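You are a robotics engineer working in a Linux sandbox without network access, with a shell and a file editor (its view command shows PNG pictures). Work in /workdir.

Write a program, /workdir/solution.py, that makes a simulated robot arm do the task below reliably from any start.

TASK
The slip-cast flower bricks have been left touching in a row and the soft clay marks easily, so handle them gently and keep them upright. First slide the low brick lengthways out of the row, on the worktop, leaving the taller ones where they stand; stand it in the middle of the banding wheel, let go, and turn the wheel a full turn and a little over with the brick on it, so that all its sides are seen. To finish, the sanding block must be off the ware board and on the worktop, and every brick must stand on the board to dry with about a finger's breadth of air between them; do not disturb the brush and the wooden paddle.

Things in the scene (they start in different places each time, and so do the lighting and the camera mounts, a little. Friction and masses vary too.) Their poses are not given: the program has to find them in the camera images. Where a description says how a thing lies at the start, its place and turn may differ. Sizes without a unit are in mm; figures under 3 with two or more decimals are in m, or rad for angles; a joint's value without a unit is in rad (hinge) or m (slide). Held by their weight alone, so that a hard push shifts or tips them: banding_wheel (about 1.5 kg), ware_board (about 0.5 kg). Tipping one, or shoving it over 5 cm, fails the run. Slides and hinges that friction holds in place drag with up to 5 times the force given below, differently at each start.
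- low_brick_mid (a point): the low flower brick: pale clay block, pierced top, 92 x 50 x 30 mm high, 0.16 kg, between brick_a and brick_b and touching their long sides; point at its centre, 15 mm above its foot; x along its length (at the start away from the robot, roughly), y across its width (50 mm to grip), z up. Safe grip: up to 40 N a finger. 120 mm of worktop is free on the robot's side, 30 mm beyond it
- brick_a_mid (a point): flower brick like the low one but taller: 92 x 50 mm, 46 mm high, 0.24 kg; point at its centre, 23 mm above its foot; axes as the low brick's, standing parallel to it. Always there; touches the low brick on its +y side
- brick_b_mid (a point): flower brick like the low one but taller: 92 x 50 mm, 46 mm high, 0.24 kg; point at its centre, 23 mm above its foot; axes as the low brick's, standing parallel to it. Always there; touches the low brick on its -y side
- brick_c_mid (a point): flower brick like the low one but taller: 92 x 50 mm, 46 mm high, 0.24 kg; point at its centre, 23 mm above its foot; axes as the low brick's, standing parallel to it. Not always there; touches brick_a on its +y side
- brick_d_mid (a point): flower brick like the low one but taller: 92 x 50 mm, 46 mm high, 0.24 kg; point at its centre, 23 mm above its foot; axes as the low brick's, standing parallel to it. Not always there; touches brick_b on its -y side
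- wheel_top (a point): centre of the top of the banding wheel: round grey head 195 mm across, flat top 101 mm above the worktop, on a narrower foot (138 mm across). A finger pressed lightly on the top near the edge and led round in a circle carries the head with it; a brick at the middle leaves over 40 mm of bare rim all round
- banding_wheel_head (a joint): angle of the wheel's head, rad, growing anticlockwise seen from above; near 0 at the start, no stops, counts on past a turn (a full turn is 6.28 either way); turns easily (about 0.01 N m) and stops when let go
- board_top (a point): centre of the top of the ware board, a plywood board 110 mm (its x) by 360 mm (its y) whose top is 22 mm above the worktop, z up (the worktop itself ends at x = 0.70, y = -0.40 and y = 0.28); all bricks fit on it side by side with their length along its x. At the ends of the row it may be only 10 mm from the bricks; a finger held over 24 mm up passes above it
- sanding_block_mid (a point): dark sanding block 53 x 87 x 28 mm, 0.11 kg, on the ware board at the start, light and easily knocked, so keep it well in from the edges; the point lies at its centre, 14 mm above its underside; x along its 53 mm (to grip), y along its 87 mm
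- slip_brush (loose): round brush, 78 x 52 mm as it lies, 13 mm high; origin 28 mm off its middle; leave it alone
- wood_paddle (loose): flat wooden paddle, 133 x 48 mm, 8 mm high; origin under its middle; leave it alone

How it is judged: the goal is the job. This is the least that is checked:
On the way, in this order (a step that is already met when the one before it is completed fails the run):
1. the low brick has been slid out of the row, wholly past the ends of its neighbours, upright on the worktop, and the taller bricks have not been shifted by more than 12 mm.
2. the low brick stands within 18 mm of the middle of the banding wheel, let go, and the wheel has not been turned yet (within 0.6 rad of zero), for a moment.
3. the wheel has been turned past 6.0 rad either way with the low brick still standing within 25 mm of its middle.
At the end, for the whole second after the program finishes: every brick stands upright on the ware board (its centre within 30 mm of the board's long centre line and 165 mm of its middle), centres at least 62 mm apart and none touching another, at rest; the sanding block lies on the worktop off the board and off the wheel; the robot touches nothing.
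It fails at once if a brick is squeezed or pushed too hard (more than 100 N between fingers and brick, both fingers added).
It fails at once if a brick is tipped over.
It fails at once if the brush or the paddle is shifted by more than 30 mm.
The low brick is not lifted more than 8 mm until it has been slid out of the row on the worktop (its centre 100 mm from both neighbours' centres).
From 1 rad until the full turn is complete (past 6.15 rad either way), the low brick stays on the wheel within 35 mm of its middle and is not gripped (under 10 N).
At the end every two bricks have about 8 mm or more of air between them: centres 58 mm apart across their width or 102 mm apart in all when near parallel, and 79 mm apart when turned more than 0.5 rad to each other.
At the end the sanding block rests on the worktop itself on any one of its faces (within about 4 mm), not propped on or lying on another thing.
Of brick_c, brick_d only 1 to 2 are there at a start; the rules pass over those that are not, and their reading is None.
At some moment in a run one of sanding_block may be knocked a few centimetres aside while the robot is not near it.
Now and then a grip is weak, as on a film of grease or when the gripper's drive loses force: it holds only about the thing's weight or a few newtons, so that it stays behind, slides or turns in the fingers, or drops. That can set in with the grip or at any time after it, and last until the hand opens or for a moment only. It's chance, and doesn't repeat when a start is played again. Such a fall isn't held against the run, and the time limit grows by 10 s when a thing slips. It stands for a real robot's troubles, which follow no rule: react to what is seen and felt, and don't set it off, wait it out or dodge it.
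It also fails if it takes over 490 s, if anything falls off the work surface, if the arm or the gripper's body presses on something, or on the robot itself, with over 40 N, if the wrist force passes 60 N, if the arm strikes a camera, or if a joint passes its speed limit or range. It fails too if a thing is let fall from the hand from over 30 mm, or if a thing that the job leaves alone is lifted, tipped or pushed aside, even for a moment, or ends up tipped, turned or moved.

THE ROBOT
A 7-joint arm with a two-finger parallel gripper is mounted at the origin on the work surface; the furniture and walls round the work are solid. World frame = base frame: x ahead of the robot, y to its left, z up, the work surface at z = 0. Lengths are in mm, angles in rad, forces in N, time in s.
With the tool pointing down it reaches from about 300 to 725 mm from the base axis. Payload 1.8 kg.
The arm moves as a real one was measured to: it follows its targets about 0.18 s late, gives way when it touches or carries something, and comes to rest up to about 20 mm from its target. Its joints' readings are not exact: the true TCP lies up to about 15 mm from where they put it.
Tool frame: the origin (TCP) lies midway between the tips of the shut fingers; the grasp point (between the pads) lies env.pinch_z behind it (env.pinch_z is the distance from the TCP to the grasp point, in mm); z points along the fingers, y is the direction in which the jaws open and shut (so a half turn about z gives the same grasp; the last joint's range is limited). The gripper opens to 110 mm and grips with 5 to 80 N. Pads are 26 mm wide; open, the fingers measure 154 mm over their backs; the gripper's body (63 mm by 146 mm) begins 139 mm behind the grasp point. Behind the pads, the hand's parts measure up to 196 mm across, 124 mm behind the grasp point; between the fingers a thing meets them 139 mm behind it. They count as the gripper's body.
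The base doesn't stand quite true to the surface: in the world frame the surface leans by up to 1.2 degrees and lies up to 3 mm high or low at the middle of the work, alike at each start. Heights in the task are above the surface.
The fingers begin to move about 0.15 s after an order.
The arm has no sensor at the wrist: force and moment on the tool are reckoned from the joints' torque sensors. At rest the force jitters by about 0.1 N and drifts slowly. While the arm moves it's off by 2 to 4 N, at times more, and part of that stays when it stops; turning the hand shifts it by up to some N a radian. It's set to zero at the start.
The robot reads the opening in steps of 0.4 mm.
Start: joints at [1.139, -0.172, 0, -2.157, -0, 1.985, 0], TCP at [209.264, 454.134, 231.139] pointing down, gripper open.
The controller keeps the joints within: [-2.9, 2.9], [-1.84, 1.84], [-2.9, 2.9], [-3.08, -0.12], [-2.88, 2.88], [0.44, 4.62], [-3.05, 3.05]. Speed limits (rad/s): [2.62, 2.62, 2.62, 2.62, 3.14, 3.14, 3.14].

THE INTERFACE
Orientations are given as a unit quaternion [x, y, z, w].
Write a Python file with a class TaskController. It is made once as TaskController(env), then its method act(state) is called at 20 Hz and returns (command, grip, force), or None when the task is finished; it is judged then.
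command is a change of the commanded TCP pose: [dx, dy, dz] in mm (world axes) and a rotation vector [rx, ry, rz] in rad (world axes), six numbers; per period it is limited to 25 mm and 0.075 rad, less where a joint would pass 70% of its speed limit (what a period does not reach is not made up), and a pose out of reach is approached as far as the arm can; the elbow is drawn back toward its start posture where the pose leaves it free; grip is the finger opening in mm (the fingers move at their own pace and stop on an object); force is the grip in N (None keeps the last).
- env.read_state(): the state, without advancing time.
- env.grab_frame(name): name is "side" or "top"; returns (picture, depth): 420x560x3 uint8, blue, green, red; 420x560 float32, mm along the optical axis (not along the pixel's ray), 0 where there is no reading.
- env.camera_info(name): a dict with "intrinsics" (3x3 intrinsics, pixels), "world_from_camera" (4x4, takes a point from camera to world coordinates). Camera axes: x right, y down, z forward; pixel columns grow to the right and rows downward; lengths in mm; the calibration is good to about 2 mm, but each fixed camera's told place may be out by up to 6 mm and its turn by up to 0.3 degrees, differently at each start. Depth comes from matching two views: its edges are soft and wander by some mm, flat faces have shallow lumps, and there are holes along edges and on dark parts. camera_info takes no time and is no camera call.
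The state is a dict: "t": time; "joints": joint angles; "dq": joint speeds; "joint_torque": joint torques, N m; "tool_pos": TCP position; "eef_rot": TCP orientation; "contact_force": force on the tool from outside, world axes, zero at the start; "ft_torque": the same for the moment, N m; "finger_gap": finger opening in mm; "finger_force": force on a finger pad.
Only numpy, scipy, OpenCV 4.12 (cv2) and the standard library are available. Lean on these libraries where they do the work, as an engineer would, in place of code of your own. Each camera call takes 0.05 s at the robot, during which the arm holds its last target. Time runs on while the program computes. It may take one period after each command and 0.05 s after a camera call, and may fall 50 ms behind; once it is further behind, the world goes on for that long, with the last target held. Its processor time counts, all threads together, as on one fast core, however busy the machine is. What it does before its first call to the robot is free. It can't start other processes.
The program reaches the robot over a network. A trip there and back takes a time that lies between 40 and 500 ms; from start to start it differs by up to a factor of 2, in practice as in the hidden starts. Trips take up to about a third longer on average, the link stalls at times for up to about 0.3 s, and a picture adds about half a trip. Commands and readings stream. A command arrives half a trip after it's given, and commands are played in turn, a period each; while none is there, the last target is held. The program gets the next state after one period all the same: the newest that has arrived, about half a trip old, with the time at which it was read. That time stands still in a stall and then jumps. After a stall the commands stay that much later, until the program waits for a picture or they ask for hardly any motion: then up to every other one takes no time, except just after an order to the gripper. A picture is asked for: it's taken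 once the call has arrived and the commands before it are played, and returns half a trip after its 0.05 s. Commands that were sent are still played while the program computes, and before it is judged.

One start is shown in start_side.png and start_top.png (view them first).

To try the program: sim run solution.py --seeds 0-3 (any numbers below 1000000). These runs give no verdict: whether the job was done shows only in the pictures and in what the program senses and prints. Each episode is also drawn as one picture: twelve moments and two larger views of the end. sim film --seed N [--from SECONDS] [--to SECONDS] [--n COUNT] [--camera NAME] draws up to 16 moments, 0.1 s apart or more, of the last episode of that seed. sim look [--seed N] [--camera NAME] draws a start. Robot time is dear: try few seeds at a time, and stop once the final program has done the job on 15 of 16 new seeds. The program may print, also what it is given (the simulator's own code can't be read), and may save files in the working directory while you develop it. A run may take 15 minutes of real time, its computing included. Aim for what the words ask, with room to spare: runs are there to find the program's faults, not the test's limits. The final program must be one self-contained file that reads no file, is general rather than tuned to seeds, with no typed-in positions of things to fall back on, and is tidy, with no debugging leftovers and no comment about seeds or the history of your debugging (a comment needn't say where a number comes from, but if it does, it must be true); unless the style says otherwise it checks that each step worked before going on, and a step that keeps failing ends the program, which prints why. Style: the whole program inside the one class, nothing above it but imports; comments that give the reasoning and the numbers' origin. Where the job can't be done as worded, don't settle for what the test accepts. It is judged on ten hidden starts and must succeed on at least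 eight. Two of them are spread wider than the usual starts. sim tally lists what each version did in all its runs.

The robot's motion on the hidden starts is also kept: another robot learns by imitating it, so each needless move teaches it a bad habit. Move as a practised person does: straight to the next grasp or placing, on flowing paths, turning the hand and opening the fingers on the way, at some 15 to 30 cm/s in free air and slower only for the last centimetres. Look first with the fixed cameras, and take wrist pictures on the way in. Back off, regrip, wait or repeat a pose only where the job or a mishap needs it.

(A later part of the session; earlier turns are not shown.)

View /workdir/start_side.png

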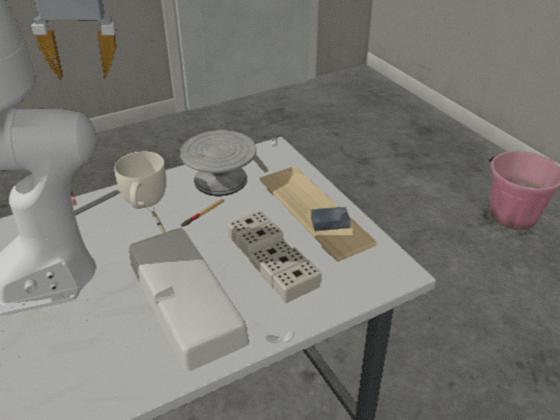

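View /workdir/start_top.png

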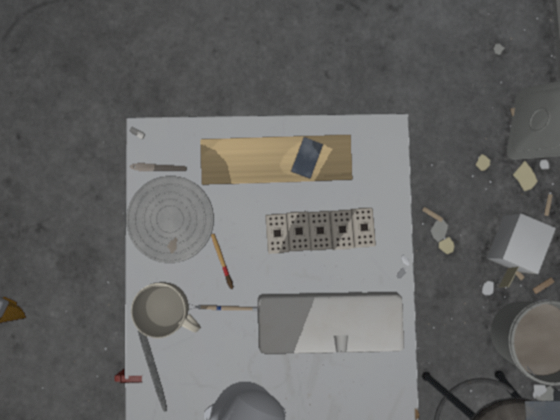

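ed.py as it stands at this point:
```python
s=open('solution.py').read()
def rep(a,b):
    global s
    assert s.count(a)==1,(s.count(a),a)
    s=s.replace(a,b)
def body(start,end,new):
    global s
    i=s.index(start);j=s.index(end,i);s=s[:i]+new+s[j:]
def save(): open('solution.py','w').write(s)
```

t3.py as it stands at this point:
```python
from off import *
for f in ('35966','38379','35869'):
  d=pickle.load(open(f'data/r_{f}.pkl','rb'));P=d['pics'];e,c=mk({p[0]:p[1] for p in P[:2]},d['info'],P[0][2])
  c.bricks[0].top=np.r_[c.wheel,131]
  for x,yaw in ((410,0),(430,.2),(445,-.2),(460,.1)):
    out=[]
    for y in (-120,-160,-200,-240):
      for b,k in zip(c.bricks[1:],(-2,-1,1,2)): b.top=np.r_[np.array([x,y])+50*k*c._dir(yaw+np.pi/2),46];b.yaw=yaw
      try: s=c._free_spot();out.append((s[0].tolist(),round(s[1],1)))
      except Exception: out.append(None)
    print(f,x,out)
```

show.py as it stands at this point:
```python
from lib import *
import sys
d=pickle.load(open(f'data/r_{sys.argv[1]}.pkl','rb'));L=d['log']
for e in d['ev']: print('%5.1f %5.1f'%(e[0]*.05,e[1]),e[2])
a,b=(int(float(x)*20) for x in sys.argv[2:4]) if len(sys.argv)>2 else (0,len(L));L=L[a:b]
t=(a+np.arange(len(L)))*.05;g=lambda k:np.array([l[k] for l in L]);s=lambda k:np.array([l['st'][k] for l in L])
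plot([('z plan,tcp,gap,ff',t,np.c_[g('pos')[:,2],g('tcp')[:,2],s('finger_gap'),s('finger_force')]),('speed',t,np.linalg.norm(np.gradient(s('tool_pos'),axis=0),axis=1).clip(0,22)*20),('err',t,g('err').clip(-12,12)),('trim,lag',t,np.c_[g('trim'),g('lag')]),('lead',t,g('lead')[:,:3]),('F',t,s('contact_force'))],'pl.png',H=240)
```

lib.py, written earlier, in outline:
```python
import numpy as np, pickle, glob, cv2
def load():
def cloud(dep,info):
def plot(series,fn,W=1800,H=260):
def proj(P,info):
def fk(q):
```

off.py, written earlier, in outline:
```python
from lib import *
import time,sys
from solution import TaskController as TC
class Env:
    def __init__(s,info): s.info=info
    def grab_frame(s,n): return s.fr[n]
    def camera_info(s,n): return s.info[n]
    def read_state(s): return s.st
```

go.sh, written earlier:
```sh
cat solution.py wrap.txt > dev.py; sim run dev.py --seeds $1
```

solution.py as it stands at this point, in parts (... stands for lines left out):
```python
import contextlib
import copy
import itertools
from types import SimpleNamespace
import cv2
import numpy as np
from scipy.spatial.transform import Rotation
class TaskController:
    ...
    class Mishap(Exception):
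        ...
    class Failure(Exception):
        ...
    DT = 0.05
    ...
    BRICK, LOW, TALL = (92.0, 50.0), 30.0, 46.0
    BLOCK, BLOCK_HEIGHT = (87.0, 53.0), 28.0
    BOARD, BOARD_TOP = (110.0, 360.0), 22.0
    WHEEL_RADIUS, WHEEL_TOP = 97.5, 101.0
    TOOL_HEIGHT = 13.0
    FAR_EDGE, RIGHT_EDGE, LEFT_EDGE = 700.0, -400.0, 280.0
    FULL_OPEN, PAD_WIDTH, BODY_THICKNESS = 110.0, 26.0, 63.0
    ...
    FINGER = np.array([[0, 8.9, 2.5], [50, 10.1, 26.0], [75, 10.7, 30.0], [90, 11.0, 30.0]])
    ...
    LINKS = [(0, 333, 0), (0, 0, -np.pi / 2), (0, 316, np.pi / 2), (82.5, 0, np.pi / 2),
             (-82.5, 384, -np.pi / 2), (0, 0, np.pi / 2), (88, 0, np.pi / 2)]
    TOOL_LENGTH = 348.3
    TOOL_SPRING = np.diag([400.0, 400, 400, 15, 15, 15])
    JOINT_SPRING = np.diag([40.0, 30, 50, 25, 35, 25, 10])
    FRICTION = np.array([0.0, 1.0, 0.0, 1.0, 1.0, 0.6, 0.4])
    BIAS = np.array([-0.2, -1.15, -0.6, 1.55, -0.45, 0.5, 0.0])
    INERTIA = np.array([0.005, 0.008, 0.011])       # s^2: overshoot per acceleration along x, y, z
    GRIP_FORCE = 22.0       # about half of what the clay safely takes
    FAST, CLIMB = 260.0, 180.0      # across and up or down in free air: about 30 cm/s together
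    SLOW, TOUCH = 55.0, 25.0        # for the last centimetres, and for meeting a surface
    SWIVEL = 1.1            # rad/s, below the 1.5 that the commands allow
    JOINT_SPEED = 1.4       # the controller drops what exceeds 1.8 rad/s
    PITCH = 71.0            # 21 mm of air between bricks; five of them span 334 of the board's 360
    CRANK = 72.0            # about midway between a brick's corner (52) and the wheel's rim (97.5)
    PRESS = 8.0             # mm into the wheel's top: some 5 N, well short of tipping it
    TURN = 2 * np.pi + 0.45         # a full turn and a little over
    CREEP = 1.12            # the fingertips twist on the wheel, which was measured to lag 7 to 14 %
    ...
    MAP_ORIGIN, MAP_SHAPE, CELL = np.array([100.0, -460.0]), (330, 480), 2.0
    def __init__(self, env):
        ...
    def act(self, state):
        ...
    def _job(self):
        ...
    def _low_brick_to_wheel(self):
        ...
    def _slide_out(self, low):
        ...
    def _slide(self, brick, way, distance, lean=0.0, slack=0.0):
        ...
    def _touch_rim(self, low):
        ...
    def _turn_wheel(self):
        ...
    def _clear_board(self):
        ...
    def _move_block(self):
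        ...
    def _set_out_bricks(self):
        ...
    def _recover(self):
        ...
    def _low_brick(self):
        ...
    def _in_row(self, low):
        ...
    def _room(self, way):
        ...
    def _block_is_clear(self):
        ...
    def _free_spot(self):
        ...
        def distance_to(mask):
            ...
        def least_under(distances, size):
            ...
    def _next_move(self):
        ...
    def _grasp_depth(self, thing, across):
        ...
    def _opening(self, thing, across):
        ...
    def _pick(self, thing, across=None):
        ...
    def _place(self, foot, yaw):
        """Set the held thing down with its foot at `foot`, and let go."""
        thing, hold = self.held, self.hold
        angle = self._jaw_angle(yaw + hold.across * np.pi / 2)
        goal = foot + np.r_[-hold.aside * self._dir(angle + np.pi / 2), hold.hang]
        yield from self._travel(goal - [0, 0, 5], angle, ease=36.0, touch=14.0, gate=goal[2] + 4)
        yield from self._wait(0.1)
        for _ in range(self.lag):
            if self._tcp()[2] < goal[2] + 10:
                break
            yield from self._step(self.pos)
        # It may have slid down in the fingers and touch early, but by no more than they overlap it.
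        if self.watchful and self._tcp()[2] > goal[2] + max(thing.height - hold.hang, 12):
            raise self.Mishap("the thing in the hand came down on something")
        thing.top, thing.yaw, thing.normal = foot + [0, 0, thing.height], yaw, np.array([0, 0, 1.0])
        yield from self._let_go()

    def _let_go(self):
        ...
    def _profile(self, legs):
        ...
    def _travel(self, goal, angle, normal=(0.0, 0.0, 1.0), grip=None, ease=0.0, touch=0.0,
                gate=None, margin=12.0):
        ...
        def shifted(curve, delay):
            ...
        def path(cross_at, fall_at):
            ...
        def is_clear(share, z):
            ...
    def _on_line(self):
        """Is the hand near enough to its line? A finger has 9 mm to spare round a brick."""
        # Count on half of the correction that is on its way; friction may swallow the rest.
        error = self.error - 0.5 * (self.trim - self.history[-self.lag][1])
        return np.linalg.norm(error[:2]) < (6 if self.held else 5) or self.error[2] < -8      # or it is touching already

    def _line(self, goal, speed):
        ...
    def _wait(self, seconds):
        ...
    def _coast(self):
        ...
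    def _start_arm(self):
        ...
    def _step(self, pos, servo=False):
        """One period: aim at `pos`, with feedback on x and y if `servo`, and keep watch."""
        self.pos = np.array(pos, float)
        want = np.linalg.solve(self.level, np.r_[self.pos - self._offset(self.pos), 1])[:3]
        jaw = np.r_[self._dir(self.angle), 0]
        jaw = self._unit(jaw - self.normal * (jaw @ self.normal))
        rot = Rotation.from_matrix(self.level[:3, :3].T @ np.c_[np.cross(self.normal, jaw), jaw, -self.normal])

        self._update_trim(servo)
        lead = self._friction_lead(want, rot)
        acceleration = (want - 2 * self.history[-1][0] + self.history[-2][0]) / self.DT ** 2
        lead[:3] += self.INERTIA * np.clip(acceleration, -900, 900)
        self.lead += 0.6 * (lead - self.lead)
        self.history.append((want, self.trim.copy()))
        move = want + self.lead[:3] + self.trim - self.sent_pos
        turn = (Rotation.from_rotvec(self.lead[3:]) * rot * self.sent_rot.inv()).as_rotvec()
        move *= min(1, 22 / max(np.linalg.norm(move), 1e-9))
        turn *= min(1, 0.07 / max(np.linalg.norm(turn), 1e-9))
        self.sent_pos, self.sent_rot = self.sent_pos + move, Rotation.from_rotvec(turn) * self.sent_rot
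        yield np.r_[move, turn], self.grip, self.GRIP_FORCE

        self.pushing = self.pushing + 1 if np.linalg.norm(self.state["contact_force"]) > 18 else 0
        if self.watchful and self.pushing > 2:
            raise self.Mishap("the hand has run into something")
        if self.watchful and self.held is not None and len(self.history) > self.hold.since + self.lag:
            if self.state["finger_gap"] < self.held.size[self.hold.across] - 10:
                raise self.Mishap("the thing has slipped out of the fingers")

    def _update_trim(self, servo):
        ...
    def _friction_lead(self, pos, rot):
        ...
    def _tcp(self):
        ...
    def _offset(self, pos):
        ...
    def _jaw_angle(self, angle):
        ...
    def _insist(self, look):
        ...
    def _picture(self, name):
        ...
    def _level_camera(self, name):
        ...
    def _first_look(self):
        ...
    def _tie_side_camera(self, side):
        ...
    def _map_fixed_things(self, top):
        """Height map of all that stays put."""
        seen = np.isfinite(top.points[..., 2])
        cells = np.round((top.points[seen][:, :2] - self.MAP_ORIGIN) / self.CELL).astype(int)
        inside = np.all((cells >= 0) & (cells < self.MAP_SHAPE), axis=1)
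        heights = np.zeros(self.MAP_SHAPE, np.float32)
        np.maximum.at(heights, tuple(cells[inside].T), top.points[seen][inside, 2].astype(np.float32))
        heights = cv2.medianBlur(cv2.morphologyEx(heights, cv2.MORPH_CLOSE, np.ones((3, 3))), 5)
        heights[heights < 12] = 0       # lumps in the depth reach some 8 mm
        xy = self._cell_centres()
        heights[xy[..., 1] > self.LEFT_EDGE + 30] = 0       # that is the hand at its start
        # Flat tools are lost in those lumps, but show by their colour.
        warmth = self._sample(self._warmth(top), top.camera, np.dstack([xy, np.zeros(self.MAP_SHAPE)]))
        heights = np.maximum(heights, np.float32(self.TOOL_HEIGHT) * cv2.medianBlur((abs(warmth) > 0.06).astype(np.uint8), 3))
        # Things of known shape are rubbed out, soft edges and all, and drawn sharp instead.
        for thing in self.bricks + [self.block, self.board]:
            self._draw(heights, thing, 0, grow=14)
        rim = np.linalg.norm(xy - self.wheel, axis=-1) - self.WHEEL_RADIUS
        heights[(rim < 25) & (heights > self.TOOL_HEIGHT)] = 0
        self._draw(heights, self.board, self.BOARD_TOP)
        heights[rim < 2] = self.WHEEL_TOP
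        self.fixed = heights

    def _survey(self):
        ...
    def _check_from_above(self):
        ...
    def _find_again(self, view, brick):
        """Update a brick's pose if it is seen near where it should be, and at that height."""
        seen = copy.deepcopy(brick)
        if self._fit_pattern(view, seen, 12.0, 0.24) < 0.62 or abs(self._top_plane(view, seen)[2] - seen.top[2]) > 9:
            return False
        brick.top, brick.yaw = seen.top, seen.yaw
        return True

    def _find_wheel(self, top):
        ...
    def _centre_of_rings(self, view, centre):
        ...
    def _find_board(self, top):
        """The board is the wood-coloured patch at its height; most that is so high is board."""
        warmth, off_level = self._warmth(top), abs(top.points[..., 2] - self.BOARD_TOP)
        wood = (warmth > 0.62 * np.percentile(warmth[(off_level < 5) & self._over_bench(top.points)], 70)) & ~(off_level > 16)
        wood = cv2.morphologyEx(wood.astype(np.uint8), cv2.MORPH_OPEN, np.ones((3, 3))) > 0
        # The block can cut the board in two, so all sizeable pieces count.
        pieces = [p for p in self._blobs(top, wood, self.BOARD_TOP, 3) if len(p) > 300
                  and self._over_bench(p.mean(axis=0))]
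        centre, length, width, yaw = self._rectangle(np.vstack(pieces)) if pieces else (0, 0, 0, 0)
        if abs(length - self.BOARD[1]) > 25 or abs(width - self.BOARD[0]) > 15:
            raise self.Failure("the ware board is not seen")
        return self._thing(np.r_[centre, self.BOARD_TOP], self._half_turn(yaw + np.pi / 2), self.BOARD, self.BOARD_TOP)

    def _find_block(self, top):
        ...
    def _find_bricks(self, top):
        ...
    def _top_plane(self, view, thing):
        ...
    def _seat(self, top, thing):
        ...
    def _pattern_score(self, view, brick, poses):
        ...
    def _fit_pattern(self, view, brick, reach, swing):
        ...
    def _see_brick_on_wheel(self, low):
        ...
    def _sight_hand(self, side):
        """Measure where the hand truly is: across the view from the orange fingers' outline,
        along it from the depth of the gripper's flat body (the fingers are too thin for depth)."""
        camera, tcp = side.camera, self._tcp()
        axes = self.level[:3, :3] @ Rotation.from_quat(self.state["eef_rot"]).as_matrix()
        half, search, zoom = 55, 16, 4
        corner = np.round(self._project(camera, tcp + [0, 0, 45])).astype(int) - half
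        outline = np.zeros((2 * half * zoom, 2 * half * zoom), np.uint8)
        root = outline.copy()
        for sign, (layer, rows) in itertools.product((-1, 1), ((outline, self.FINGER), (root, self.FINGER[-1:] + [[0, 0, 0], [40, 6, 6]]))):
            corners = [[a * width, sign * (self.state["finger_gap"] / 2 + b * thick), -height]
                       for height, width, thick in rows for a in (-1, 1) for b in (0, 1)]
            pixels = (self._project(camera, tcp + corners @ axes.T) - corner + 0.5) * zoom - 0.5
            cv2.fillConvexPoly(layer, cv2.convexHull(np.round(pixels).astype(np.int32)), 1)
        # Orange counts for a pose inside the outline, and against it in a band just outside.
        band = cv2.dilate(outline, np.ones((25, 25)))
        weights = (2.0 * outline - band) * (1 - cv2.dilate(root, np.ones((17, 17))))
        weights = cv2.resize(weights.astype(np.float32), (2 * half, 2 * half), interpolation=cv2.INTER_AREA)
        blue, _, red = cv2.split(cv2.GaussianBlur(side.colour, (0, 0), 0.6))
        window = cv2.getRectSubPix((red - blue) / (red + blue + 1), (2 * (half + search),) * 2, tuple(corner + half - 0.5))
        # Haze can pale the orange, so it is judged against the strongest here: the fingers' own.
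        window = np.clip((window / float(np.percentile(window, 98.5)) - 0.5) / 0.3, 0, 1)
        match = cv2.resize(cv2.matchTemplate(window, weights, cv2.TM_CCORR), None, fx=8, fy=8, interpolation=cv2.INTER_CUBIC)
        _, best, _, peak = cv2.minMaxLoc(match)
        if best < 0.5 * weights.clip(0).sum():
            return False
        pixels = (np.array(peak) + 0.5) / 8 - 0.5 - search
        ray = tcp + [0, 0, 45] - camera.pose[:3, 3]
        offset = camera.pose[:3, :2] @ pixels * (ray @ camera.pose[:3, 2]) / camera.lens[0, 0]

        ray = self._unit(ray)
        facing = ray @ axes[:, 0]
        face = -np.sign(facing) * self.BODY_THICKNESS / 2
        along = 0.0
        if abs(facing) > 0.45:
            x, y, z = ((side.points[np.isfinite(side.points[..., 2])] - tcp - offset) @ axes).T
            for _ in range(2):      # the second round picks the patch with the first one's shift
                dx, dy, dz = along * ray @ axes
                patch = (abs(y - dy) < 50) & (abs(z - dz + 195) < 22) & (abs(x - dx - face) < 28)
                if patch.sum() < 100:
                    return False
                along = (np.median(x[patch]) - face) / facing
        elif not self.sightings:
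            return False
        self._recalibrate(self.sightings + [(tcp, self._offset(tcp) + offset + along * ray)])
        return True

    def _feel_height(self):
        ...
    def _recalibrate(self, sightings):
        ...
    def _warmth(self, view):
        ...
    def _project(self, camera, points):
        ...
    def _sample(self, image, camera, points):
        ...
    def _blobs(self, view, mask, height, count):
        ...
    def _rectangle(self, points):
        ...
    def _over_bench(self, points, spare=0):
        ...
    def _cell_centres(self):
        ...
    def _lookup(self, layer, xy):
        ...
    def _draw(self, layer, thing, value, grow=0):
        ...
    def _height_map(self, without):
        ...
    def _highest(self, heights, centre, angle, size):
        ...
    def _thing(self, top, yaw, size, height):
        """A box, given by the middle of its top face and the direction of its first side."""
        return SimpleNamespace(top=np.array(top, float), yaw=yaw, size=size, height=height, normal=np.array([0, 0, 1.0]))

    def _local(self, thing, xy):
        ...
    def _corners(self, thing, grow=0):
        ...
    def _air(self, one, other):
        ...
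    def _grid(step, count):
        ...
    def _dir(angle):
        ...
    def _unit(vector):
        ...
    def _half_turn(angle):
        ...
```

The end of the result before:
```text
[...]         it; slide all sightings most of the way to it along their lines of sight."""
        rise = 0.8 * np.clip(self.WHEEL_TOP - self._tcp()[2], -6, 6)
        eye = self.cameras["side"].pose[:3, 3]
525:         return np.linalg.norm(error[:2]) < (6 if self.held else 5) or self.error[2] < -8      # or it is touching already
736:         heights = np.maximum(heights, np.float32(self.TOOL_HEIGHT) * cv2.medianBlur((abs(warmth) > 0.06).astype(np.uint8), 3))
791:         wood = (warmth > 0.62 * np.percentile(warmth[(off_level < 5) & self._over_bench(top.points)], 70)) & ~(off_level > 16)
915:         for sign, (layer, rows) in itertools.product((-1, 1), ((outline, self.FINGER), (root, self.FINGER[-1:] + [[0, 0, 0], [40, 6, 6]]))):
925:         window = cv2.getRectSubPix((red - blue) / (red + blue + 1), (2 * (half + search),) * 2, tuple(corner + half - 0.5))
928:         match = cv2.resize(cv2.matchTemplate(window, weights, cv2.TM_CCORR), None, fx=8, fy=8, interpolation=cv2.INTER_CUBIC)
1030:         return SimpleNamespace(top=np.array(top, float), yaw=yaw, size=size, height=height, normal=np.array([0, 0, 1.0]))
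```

```bash
cd /workdir; python3 - <<'E'
from ed import *
rep("        return np.linalg.norm(error[:2]) < (6 if self.held else 5) or self.error[2] < -8      # or it is touching already","        touching = self.error[2] < -8       # then waiting would not help\n        return np.linalg.norm(error[:2]) < (6 if self.held else 5) or touching")
rep("        heights = np.maximum(heights, np.float32(self.TOOL_HEIGHT) * cv2.medianBlur((abs(warmth) > 0.06).astype(np.uint8), 3))","        tools = cv2.medianBlur((abs(warmth) > 0.06).astype(np.uint8), 3) > 0\n        heights[tools] = np.maximum(heights[tools], self.TOOL_HEIGHT)")
rep("        wood = (warmth > 0.62 * np.percentile(warmth[(off_level < 5) & self._over_bench(top.points)], 70)) & ~(off_level > 16)","        typical = np.percentile(warmth[(off_level < 5) & self._over_bench(top.points)], 70)\n        wood = (warmth > 0.62 * typical) & ~(off_level > 16)")
rep("""        root = outline.copy()
        for sign, (layer, rows) in itertools.product((-1, 1), ((outline, self.FINGER), (root, self.FINGER[-1:] + [[0, 0, 0], [40, 6, 6]]))):""","""        # The fingers' roots are partly hidden by their grey mounts, and are left out.
        root, root_rows = outline.copy(), self.FINGER[-1] + [[0, 0, 0], [40, 6, 6]]
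        for sign, (layer, rows) in itertools.product((-1, 1), ((outline, self.FINGER), (root, root_rows))):""")
rep("        window = cv2.getRectSubPix((red - blue) / (red + blue + 1), (2 * (half + search),) * 2, tuple(corner + half - 0.5))","        orange = (red - blue) / (red + blue + 1)\n        window = cv2.getRectSubPix(orange, (2 * (half + search),) * 2, tuple(corner + half - 0.5))")
rep("        match = cv2.resize(cv2.matchTemplate(window, weights, cv2.TM_CCORR), None, fx=8, fy=8, interpolation=cv2.INTER_CUBIC)","        match = cv2.matchTemplate(window, weights, cv2.TM_CCORR)\n        match = cv2.resize(match, None, fx=8, fy=8, interpolation=cv2.INTER_CUBIC)")
rep("yaw=yaw, size=size, height=height, normal=","yaw=yaw, size=size, height=height,\n                               normal=")
rep("        half, search, zoom = 55, 16, 4\n","        half, search, zoom = 55, 16, 4      # pixels; 16 cover the arm's and the cameras' errors together\n")
rep("        if abs(facing) > 0.45:\n","        if abs(facing) > 0.45:      # the body's broad face, some 195 mm above the tips, is turned our way\n")
rep("        self.pushing = self.pushing + 1","        # 18 N is well above the reading's noise and well below what marks or shifts things for good.\n        self.pushing = self.pushing + 1".replace(" and well below what marks or shifts things for good"," and well below the limits on force"))
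rep("        move *= min(1, 22","        # Keep within a period's limits, and make up the rest later, as the controller would not.\n        move *= min(1, 22")
rep("            if self.state[\"finger_gap\"] < self.held.size[self.hold.across] - 10:\n","            # Gripped things read up to 5 mm under their size.\n            if self.state[\"finger_gap\"] < self.held.size[self.hold.across] - 10:\n")
rep("        yield from self._travel(goal - [0, 0, 5]","        # Aiming 5 mm low makes sure of contact; the soft arm turns that into about 3 N.\n        yield from self._travel(goal - [0, 0, 5]")
rep('''        seen = copy.deepcopy(brick)
''','''        seen = copy.deepcopy(brick)
        # A brick in plain view scores about 0.9, and a wrong match about 0.3.
''')
save()
E
python3 t3.py | head -2; sh go.sh 100-107
```

```text
35966 410 [([514.0, -62.0], 1.6), ([514.0, -62.0], 1.6), ([510.0, -16.0], 0.0), ([498.0, -42.0], 0.0)]
35966 430 [([338.0, -250.0], 1.6), ([516.0, -18.0], 1.6), ([510.0, -18.0], 0.0), ([500.0, -34.0], 0.0)]
seed 100: ran (67.3 s, 0.94 s of it while the program computed)
  peaks (forces smoothed over 0.04 s; joint_speed as a share of its limit): {'wrist_N': 7.05, 'joint_speed': 0.46}
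  printed:
    Done at 66 s: wheel turned 7.14 rad, 4 bricks on the board
    data/r_35233.pkl pitch [72.1 71.4 66.8] along [-3.3 -3.9 -4.2 -3.6] z [68. 68. 68. 52.] yaw [ 0.   1.2  0.6 -0.6] block [501.6 -53.8  28. ]
seed 101: ran (71.17 s, 0.92 s of it while the program computed)
  peaks (forces smoothed over 0.04 s; joint_speed as a share of its limit): {'wrist_N': 8.28, 'joint_speed': 0.43}
  printed:
    Done at 69 s: wheel turned 6.87 rad, 5 bricks on the board
    data/r_36358.pkl pitch [71.8 70.2 70.4 69.7] along [-1.9 -1.4 -1.9 -3.1 -3.6] z [68. 68. 68. 68. 52.] yaw [ 0.   0.  -0.6 -0.6 -0.6] block [ 298.8 -242.8   28. ]
seed 102: ran (88.09 s, 1.12 s of it while the program computed)
  peaks (forces smoothed over 0.04 s; joint_speed as a share of its limit): {'wrist_N': 6.36, 'joint_speed': 0.46}
  printed:
    72 s: not everything is where it should be
    Done at 86 s: wheel turned 6.96 rad, 5 bricks on the board
    data/r_38958.pkl pitch [70.7 72.6 70.4 71.3] along [-2.2 -2.7 -3.9 -4.4 -3.7] z [68. 68. 68. 68. 52.] yaw [-0.8  0.5 -0.1 -0.1 -0.1] block [479.1 -18.1  28. ]
seed 103: ran (73.9 s, 0.88 s of it while the program computed)
  peaks (forces smoothed over 0.04 s; joint_speed as a share of its limit): {'wrist_N': 6.97, 'joint_speed': 0.46}
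  printed:
    47 s: the thing has slipped out of the fingers
    Done at 72 s: wheel turned 7.18 rad, 4 bricks on the board
    data/r_36950.pkl pitch [68.2 73.4 70.8] along [ 0.3 -0.2 -0.9 -2. ] z [68. 68. 68. 52.] yaw [1.2 1.2 0.  0. ] block [477.7   0.4  28. ]
seed 104: ran (31.75 s, 1.03 s of it while the program computed)
  peaks (forces smoothed over 0.04 s; joint_speed as a share of its limit): {'wrist_N': 6.37, 'joint_speed': 0.29}
  printed:
    Stopped at 30 s: the wheel slips under the finger and has turned only 5.1 rad
    data/r_35930.pkl pitch [ 50.4 100.3  50.2 187.8] along [-134.1 -134.9 -130.6 -129.8 -126.4] z [ 46.  46.  46.  46. 131.] yaw [ -2.8  -2.8  -2.8  -2.8 117.5] block [616.  -54.1  50. ]
seed 105: ran (73.33 s, 1.01 s of it while the program computed)
  peaks (forces smoothed over 0.04 s; joint_speed as a share of its limit): {'wrist_N': 7.56, 'joint_speed': 0.42}
  printed:
    Done at 72 s: wheel turned 6.98 rad, 4 bricks on the board
    data/r_37027.pkl pitch [71.4 70.8 70.6] along [-2.2 -3.  -4.5 -4.9] z [68. 68. 68. 52.] yaw [-0.6  0.  -0.6 -0.6] block [ 302.2 -209.1   28. ]
seed 106: ran (69.75 s, 0.94 s of it while the program computed)
  peaks (forces smoothed over 0.04 s; joint_speed as a share of its limit): {'wrist_N': 9.28, 'joint_speed': 0.46}
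  printed:
    Done at 68 s: wheel turned 6.95 rad, 5 bricks on the board
    data/r_35021.pkl pitch [73.3 68.2 70.6 69.5] along [-3.5 -3.6 -4.6 -4.8 -4.2] z [68. 68. 68. 68. 52.] yaw [ 0.6 -1.2 -0.6 -1.9 -1.2] block [ 325.4 -176.5   28. ]
seed 107: ran (73.07 s, 0.79 s of it while the program computed)
  peaks (forces smoothed over 0.04 s; joint_speed as a share of its limit): {'wrist_N': 7.1, 'joint_speed': 0.46}
  printed:
    Done at 71 s: wheel turned 6.99 rad, 4 bricks on the board
    data/r_36014.pkl pitch [76.  69.7 69.1] along [-1.1 -0.6 -1.3 -1.7] z [68. 68. 68. 52.] yaw [ 0.   1.2 -1.2 -0.6] block [468.3  12.9  28. ]
seed 100 drawn, picture: /workdir/pics/film_36_100.png
seed 101 drawn, picture: /workdir/pics/film_36_101.png
seed 102 drawn, picture: /workdir/pics/film_36_102.png
seed 103 drawn, picture: /workdir/pics/film_36_103.png
seed 104 drawn, picture: /workdir/pics/film_36_104.png
seed 105 drawn, picture: /workdir/pics/film_36_105.png
seed 106 drawn, picture: /workdir/pics/film_36_106.png
seed 107 drawn, picture: /workdir/pics/film_36_107.png
8 run
```

```bash
cd /workdir; cp data/r_35930.pkl data/r_f.pkl; python3 show.py 38958 | tail -22; python3 show.py 35930; python3 - <<'E'
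from lib import *
d=pickle.load(open('data/r_35930.pkl','rb'));ims=[]
for p in d['pics'][3:]:
    u=proj([500,140,131],d['info']['side']).astype(int);ims.append(cv2.resize(p[1][0][u[1]-60:u[1]+40,u[0]-60:u[0]+60],None,fx=3,fy=3,interpolation=cv2.INTER_CUBIC))
b=pickle.load(open('data/r_38958.pkl','rb'))['pics']
r=np.hstack(ims);t=np.hstack([cv2.resize(p[1][0][80:320,100:420],(600,450)) for p in b[-3:]])
cv2.imwrite('m.png',np.vstack([cv2.resize(r,(1800,int(300*1800/r.shape[1]))),t]))
E
```

View /workdir/m.png

View /workdir/pl.png

```text
 39.9  45.8  picked tcp [ 466.5 -276.8   16.6] err [-3.  -2.   0.6] hang 16.6 False
 42.1  48.0   lineup 5 [ 2.7 -6.8  4.8]
 43.0  48.9  letgo tcp [ 613.6 -253.7   38.1] err [-0.9  2.1  4.5] F [-2.9  3.   4.1] gap 90.9 22.0
 43.2  49.1 pick [ 477.6 -170.9   46. ] -0.06 [ -0.  -0. 100.]
 45.2  51.2   lineup 1 [-3.7  5.1 -0.3]
 46.8  52.7  picked tcp [ 478.1 -167.6   17. ] err [0.5 3.3 1. ] hang 17.0 False
 49.6  55.6  letgo tcp [ 612.7 -176.    39.6] err [-1.2  3.5  5.6] F [ 1.9  0.7 -2.1] gap 90.5 22.0
 49.8  55.8 pick [ 481.1 -120.8   46. ] -0.06 [  0.  -0. 100.]
 51.8  57.8   lineup 1 [-5.2  5.3 -0.4]
 53.4  59.3  picked tcp [ 481.5 -117.9   17.2] err [0.3 2.9 1.2] hang 17.2 False
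 55.9  61.9  letgo tcp [ 612.  -105.7   40.8] err [-1.4  3.2  6.7] F [-0.  -0.4 -2.8] gap 90.5 22.0
 56.1  62.1 pick [517.2 170.6 131. ] -0.8 [  0.   0. 100.]
 58.7  64.6   lineup 1 [-3.4  4.3 -1. ]
 60.2  66.2  picked tcp [517.1 171.6 107.1] err [-0.   0.9  0.1] hang 6.1 False
 62.5  68.5   lineup 3 [ 7.1 -1.3 -1.3]
 63.4  69.4  letgo tcp [612.6 -41.2  30.2] err [-0.2 -1.1  7.2] F [-0.2  0.  -0.9] gap 90.5 22.0
 65.4  72.2 survey moved [-3.8  5.2] [-4.5  5.1] [-2.8  4.1] [-3.8  5.4] [-2.1  4.3] [29.8  6.5]
 67.9  75.6 SURVEY (array([609.1, -35.5,  52. ]), np.float64(0.01), 30.0, np.float64(1.0)) (array([ 610.1, -177.2,   68. ]), np.float64(0.01), 46.0, np.float64(1.0)) (array([ 608.9, -106.8,   68. ]), np.float64(0.01), 46.0, np.float64(1.0)) (array([ 612.9, -320.5,   68. ]), np.float64(0.0), 46.0, np.float64(1.0)) (array([ 611.8, -249.8,   68. ]), np.float64(0.01), 46.0, np.float64(1.0)) (array([514.1, -11.8,  28. ]), np.float64(-0.03), 28.0, np.float64(1.0))
 67.9  75.6 pick [514.1 -11.8  28. ] -0.03 [ -0.  -0. 100.]
 72.2  80.0  picked tcp [514.1 -12.5   6.3] err [ 0.  -0.7  0.3] hang 6.3 True
 75.9  83.7  letgo tcp [482.8 -20.7   9.4] err [-1.2 -2.7  8.1] F [-0.2  0.3 -1.3] gap 48.0 22.0
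 77.7  86.4 survey moved [0. 0.] [0. 0.] [0. 0.] [0. 0.] [0. 0.] [-4.9 -0.1]
  3.1   5.1 sight True (array([ 462.7, -107.4,  126.1]), array([-6. , 13.1, -6.9])) [456.6 -94.3 119.2]
  3.1   5.1 pick [ 484.8 -148.4   30. ] -0.04 [  0.   0. 100.]
  5.5   7.4  picked tcp [ 483.5 -147.5    6.5] err [-1.3  0.9  0.5] hang 6.5 False
  7.6   9.5  dragged True 102.71247880551647 [-101.7   -0. ]
 10.9  12.9  letgo tcp [495.6 149.1 107.7] err [0.4 2.  5.2] F [-0.1  0.8  2.8] gap 90.5 22.0
 13.6  16.1 sight True (array([500.1, 220.6,  99. ]), array([-10.7,   7. ,  -5. ])) [495.5 214.7 100.9]
 13.6  16.1 onwheel [-5.6 -1.1] -0.06
 19.4  22.6 sight True (array([566.1, 171.5, 101.2]), array([-10.2,   9. ,  -6.9])) [566.2 172.5 100. ]
 19.4  22.6 onwheel [-4.3  3.9] 0.43
 20.9  24.8 sight True (array([555.2, 102.9,  99.9]), array([-8.4, 10.8, -8.1])) [556.  103.9  99. ]
 20.9  24.8 onwheel [0.8 6. ] 1.41
 23.1  27.7 sight True (array([433.6, 120.8,  98.6]), array([-8.3, 10.3, -8.8])) [434.1 121.3  97.6]
 23.1  27.7 onwheel [ 7.3 -1.5] 0.91
 25.0  30.2 sight True (array([480.1, 218. ,  99. ]), array([-10.5,   7.5,  -6.3])) [479.9 217.6  99.1]
 25.0  30.2 onwheel [-1.1 -6.4] 1.17
```

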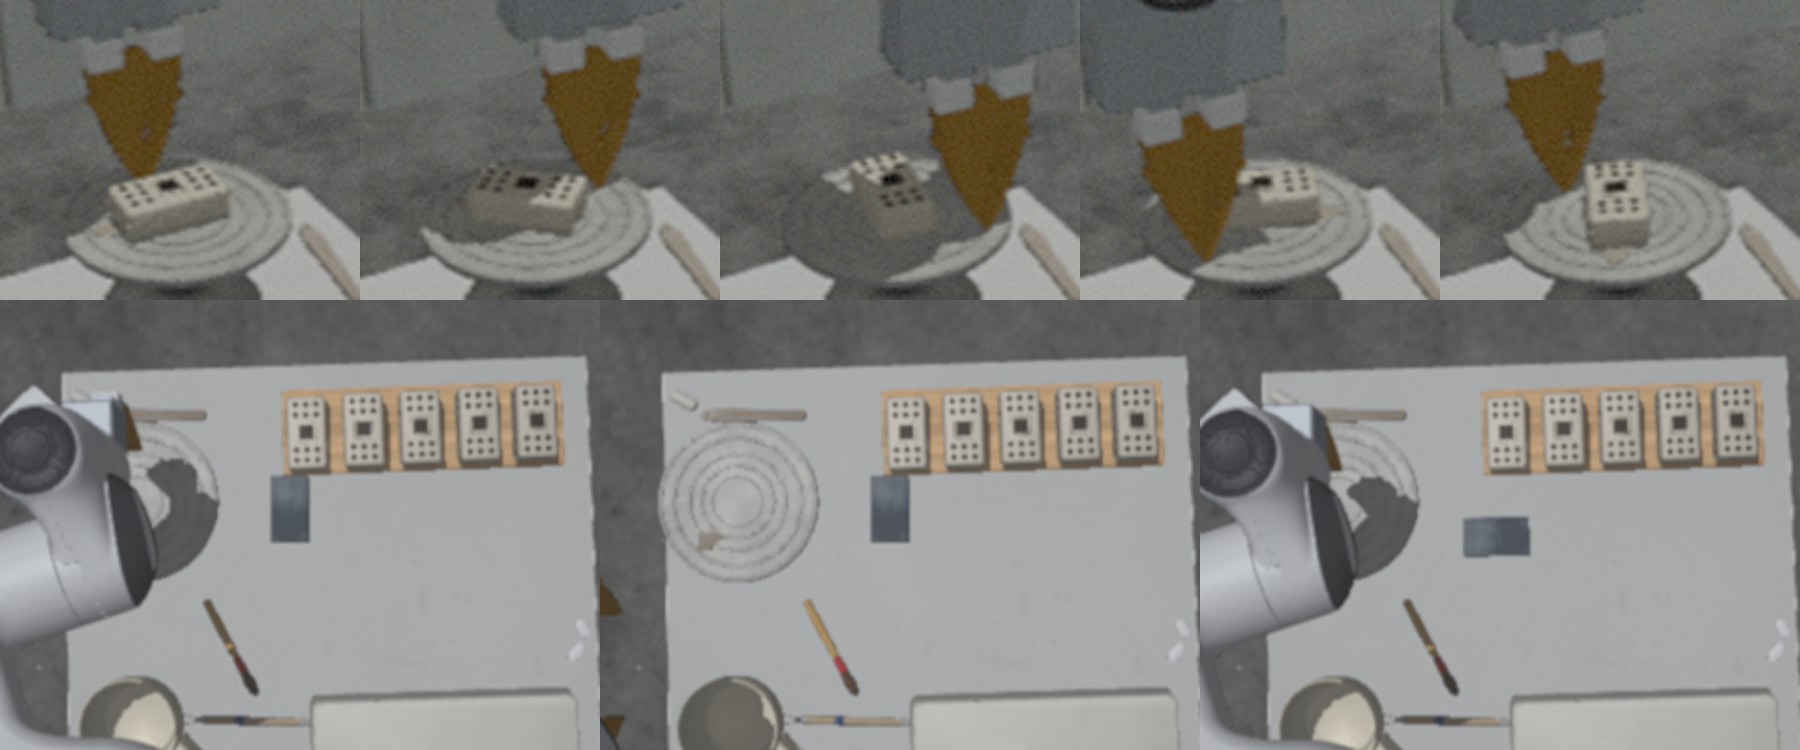

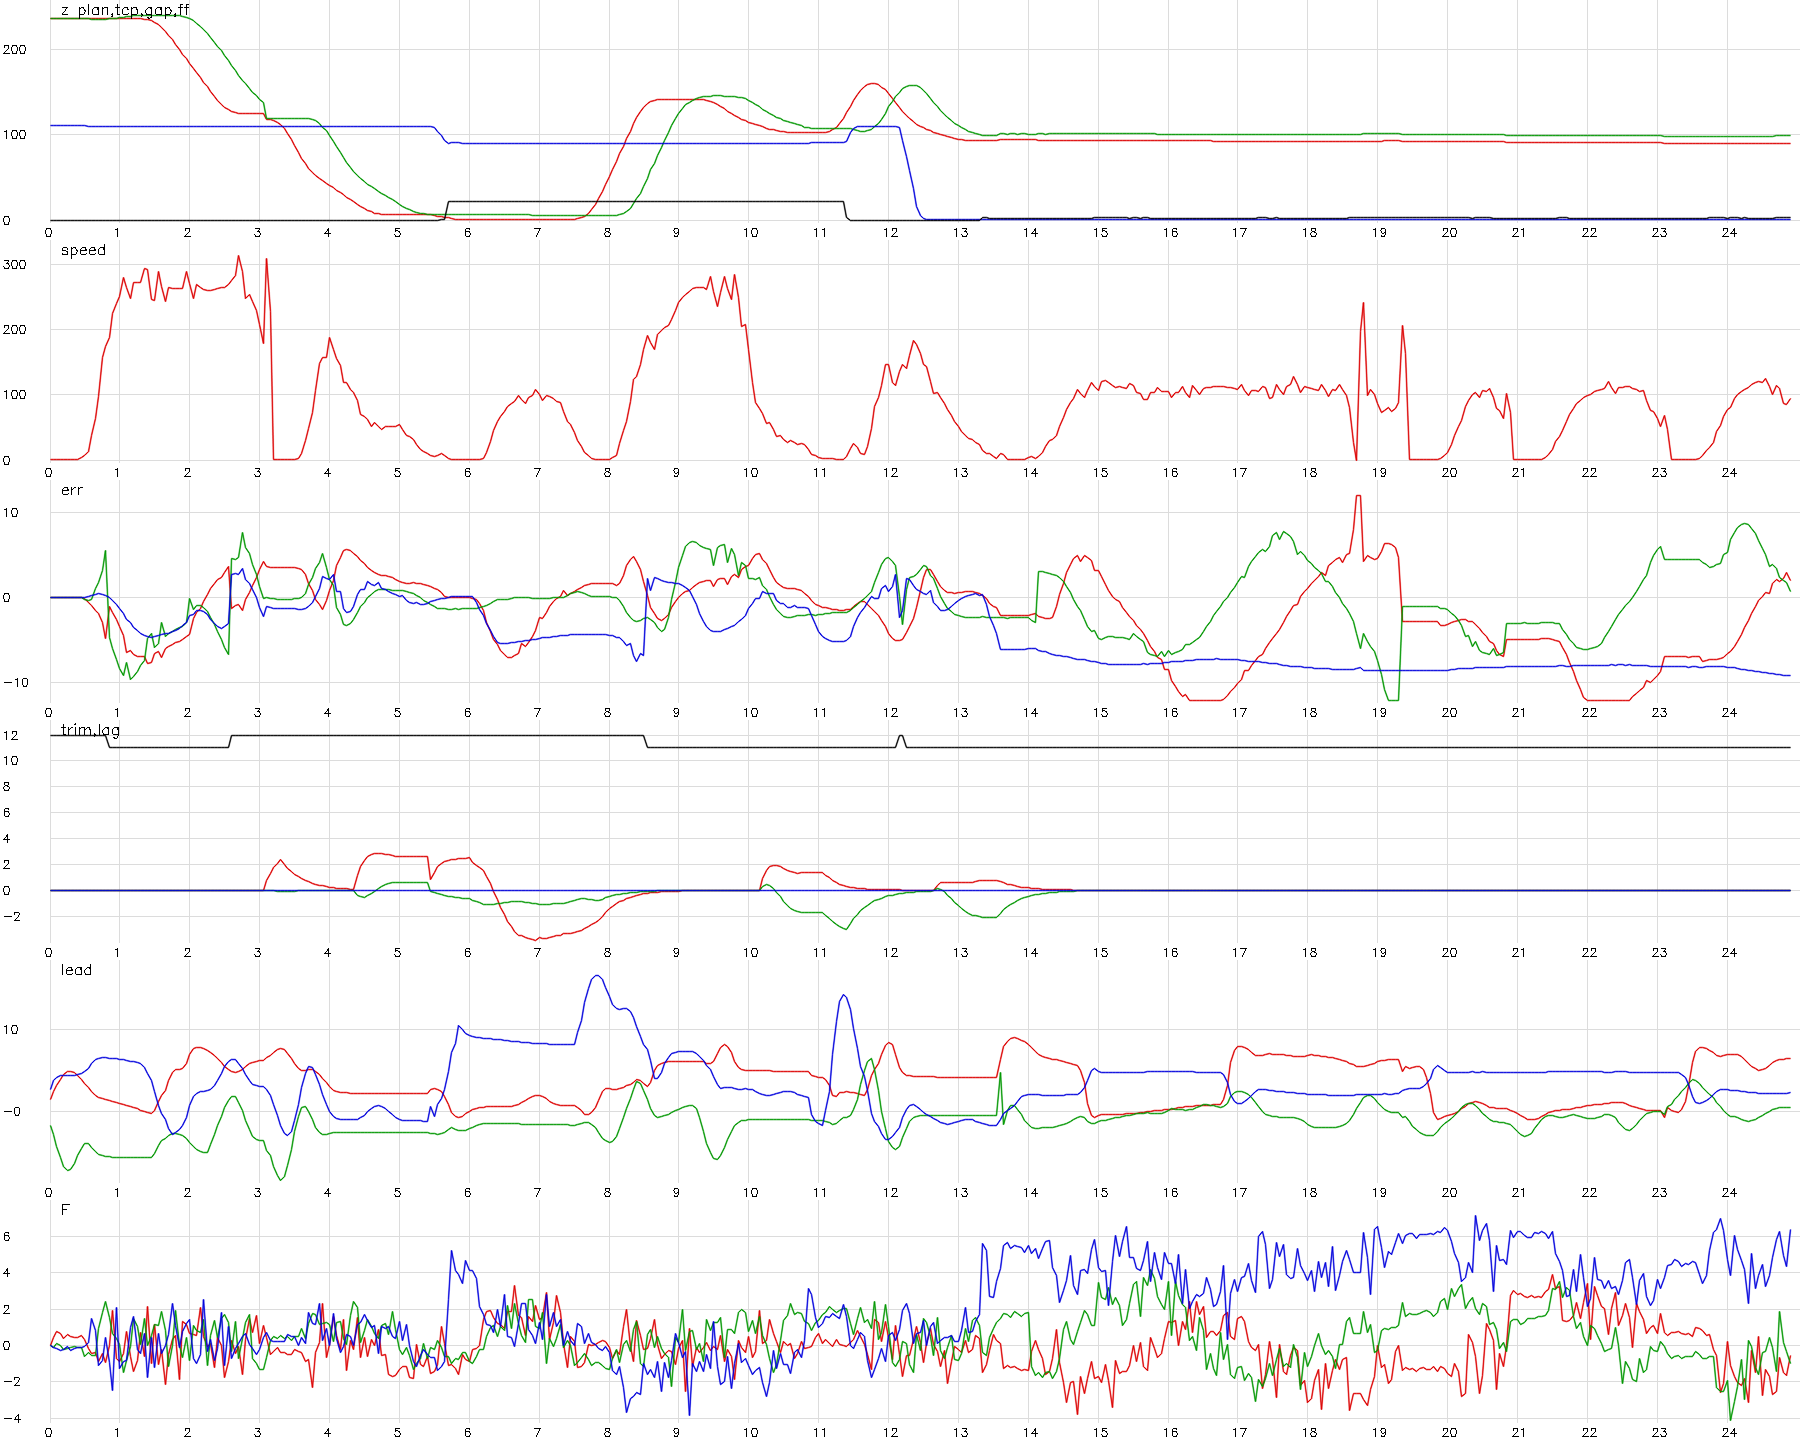

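```bash
cd /workdir; cat > t4.py <<'E'
from off import *
import copy
def variants(v):
    t=v.tone;yield t
    for k in (9,13):
        yield -cv2.morphologyEx(t,cv2.MORPH_BLACKHAT,np.ones((k,k)))
    yield -cv2.morphologyEx(t,cv2.MORPH_BLACKHAT,np.ones((7,11)))
    yield np.minimum(t-cv2.medianBlur((t*40).astype('u1'),9)/np.float32(40),0).astype('f4')
out=[]
for f in sorted(glob.glob('data/r_3*.pkl')):
  d=pickle.load(open(f,'rb'));P=d['pics'];e,c=mk({p[0]:p[1] for p in P[:2]},d['info'],P[0][2])
  for p in P[2:]:
    if p[0]=='side' and p[2]['finger_gap']<5 and 85<p[2]['tool_pos'][2]<115:
      e.fr={'side':p[1]};v=c._picture('side');row=[]
      for t in list(variants(v)):
        v.tone=t;b=c._thing(np.r_[c.wheel,131],0,c.BRICK,30);s=c._fit_pattern(v,b,15,np.pi/2)
        b2=c._thing(np.r_[c.wheel,131],b.yaw+np.pi/2,c.BRICK,30);s2=c._fit_pattern(v,b2,15,np.pi/2-.45);row.append((s,s-s2,b.yaw))
      out.append(row)
      if min(r[1] for r in row)<.12 or np.ptp([r[2] for r in row])>.1: print(f[7:12],*['%.2f %.2f %5.2f |'%r for r in row])
o=np.array(out);print(len(o));print(o[...,:2].min(0).T*100,np.percentile(o[...,:2],10,axis=0).T*100)
E
python3 t4.py
```

```text
35021 0.83 0.15 -0.89 | 0.83 0.15 -0.90 | 0.83 0.15 -0.90 | 0.84 0.15 -0.90 | 0.80 0.11 -0.89 |
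35233 0.52 0.09 -0.11 | 0.70 0.12 -0.12 | 0.64 0.12 -0.11 | 0.67 0.10 -0.11 | 0.74 0.10 -0.12 |
35233 0.64 0.09 -0.96 | 0.76 0.11 -0.97 | 0.76 0.12 -0.97 | 0.77 0.11 -0.96 | 0.76 0.06 -0.97 |
35732 0.71 0.12 -0.26 | 0.84 0.15 -0.27 | 0.83 0.15 -0.27 | 0.84 0.14 -0.27 | 0.82 0.14 -0.27 |
35930 0.67 0.02  0.43 | 0.84 0.16 -0.75 | 0.83 0.15 -0.74 | 0.84 0.15 -0.75 | 0.82 0.13 -0.74 |
35930 0.64 0.08  1.41 | 0.81 0.15  1.41 | 0.75 0.13  1.41 | 0.79 0.14  1.41 | 0.78 0.11  1.41 |
35930 0.43 0.01  0.90 | 0.78 0.09 -0.38 | 0.78 0.10 -0.38 | 0.78 0.09 -0.38 | 0.76 0.12 -0.41 |
35966 0.81 0.24 -0.11 | 0.84 0.17 -0.12 | 0.84 0.18 -0.12 | 0.84 0.17 -0.12 | 0.80 0.12 -0.12 |
36014 0.70 0.10 -0.16 | 0.79 0.13 -0.16 | 0.78 0.12 -0.16 | 0.79 0.12 -0.16 | 0.79 0.11 -0.17 |
36111 0.67 0.12  0.13 | 0.83 0.15  0.12 | 0.81 0.14  0.12 | 0.82 0.14  0.12 | 0.80 0.10  0.12 |
36111 0.61 0.08 -0.40 | 0.81 0.17 -0.40 | 0.75 0.14 -0.41 | 0.83 0.16 -0.40 | 0.82 0.14 -0.40 |
36358 0.83 0.17 -0.02 | 0.85 0.17 -0.02 | 0.85 0.16 -0.02 | 0.85 0.16 -0.02 | 0.81 0.12 -0.02 |
36420 0.78 0.19 -0.08 | 0.83 0.14 -0.08 | 0.83 0.14 -0.09 | 0.83 0.13 -0.08 | 0.78 0.10 -0.09 |
36420 0.72 0.10 -0.77 | 0.82 0.15 -0.78 | 0.81 0.14 -0.79 | 0.83 0.15 -0.78 | 0.81 0.12 -0.77 |
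36742 0.78 0.11 -0.54 | 0.85 0.17 -0.54 | 0.83 0.17 -0.55 | 0.85 0.16 -0.55 | 0.83 0.14 -0.54 |
36928 0.56 0.02 -0.55 | 0.80 0.16 -0.55 | 0.78 0.14 -0.55 | 0.82 0.17 -0.56 | 0.81 0.15 -0.55 |
37027 0.57 0.10 -0.01 | 0.86 0.18 -0.02 | 0.83 0.20 -0.02 | 0.86 0.21 -0.02 | 0.81 0.13 -0.02 |
37220 0.67 0.18 -0.06 | 0.84 0.15 -0.04 | 0.83 0.14 -0.05 | 0.84 0.13 -0.05 | 0.83 0.12 -0.07 |
38368 0.81 0.15  0.16 | 0.82 0.14  0.16 | 0.82 0.14  0.16 | 0.82 0.14  0.16 | 0.79 0.11  0.16 |
38379 0.69 0.13  0.04 | 0.81 0.13  0.01 | 0.81 0.14  0.01 | 0.81 0.13  0.01 | 0.78 0.09  0.02 |
38379 0.64 0.12 -0.67 | 0.80 0.13 -0.67 | 0.75 0.13 -0.67 | 0.79 0.12 -0.67 | 0.80 0.11 -0.67 |
38462 0.54 0.07 -0.06 | 0.79 0.16 -0.08 | 0.78 0.15 -0.08 | 0.79 0.16 -0.08 | 0.78 0.14 -0.07 |
38580 0.59 0.10 -0.20 | 0.82 0.16 -0.22 | 0.80 0.17 -0.21 | 0.81 0.18 -0.21 | 0.84 0.14 -0.22 |
38958 0.56 0.08 -0.11 | 0.65 0.08 -0.11 | 0.63 0.09 -0.09 | 0.66 0.10 -0.11 | 0.75 0.11 -0.12 |
38958 0.55 0.06 -0.79 | 0.84 0.21 -0.80 | 0.83 0.22 -0.80 | 0.84 0.20 -0.80 | 0.84 0.18 -0.80 |
46
[[42.6 65.3 63.5 66.2 74.2]
 [ 1.   8.5  8.5  9.3  6.1]] [[55.4 79.2 75.5 78.8 77.1]
 [ 7.5 12.5 12.5 12.1 10.6]]
```

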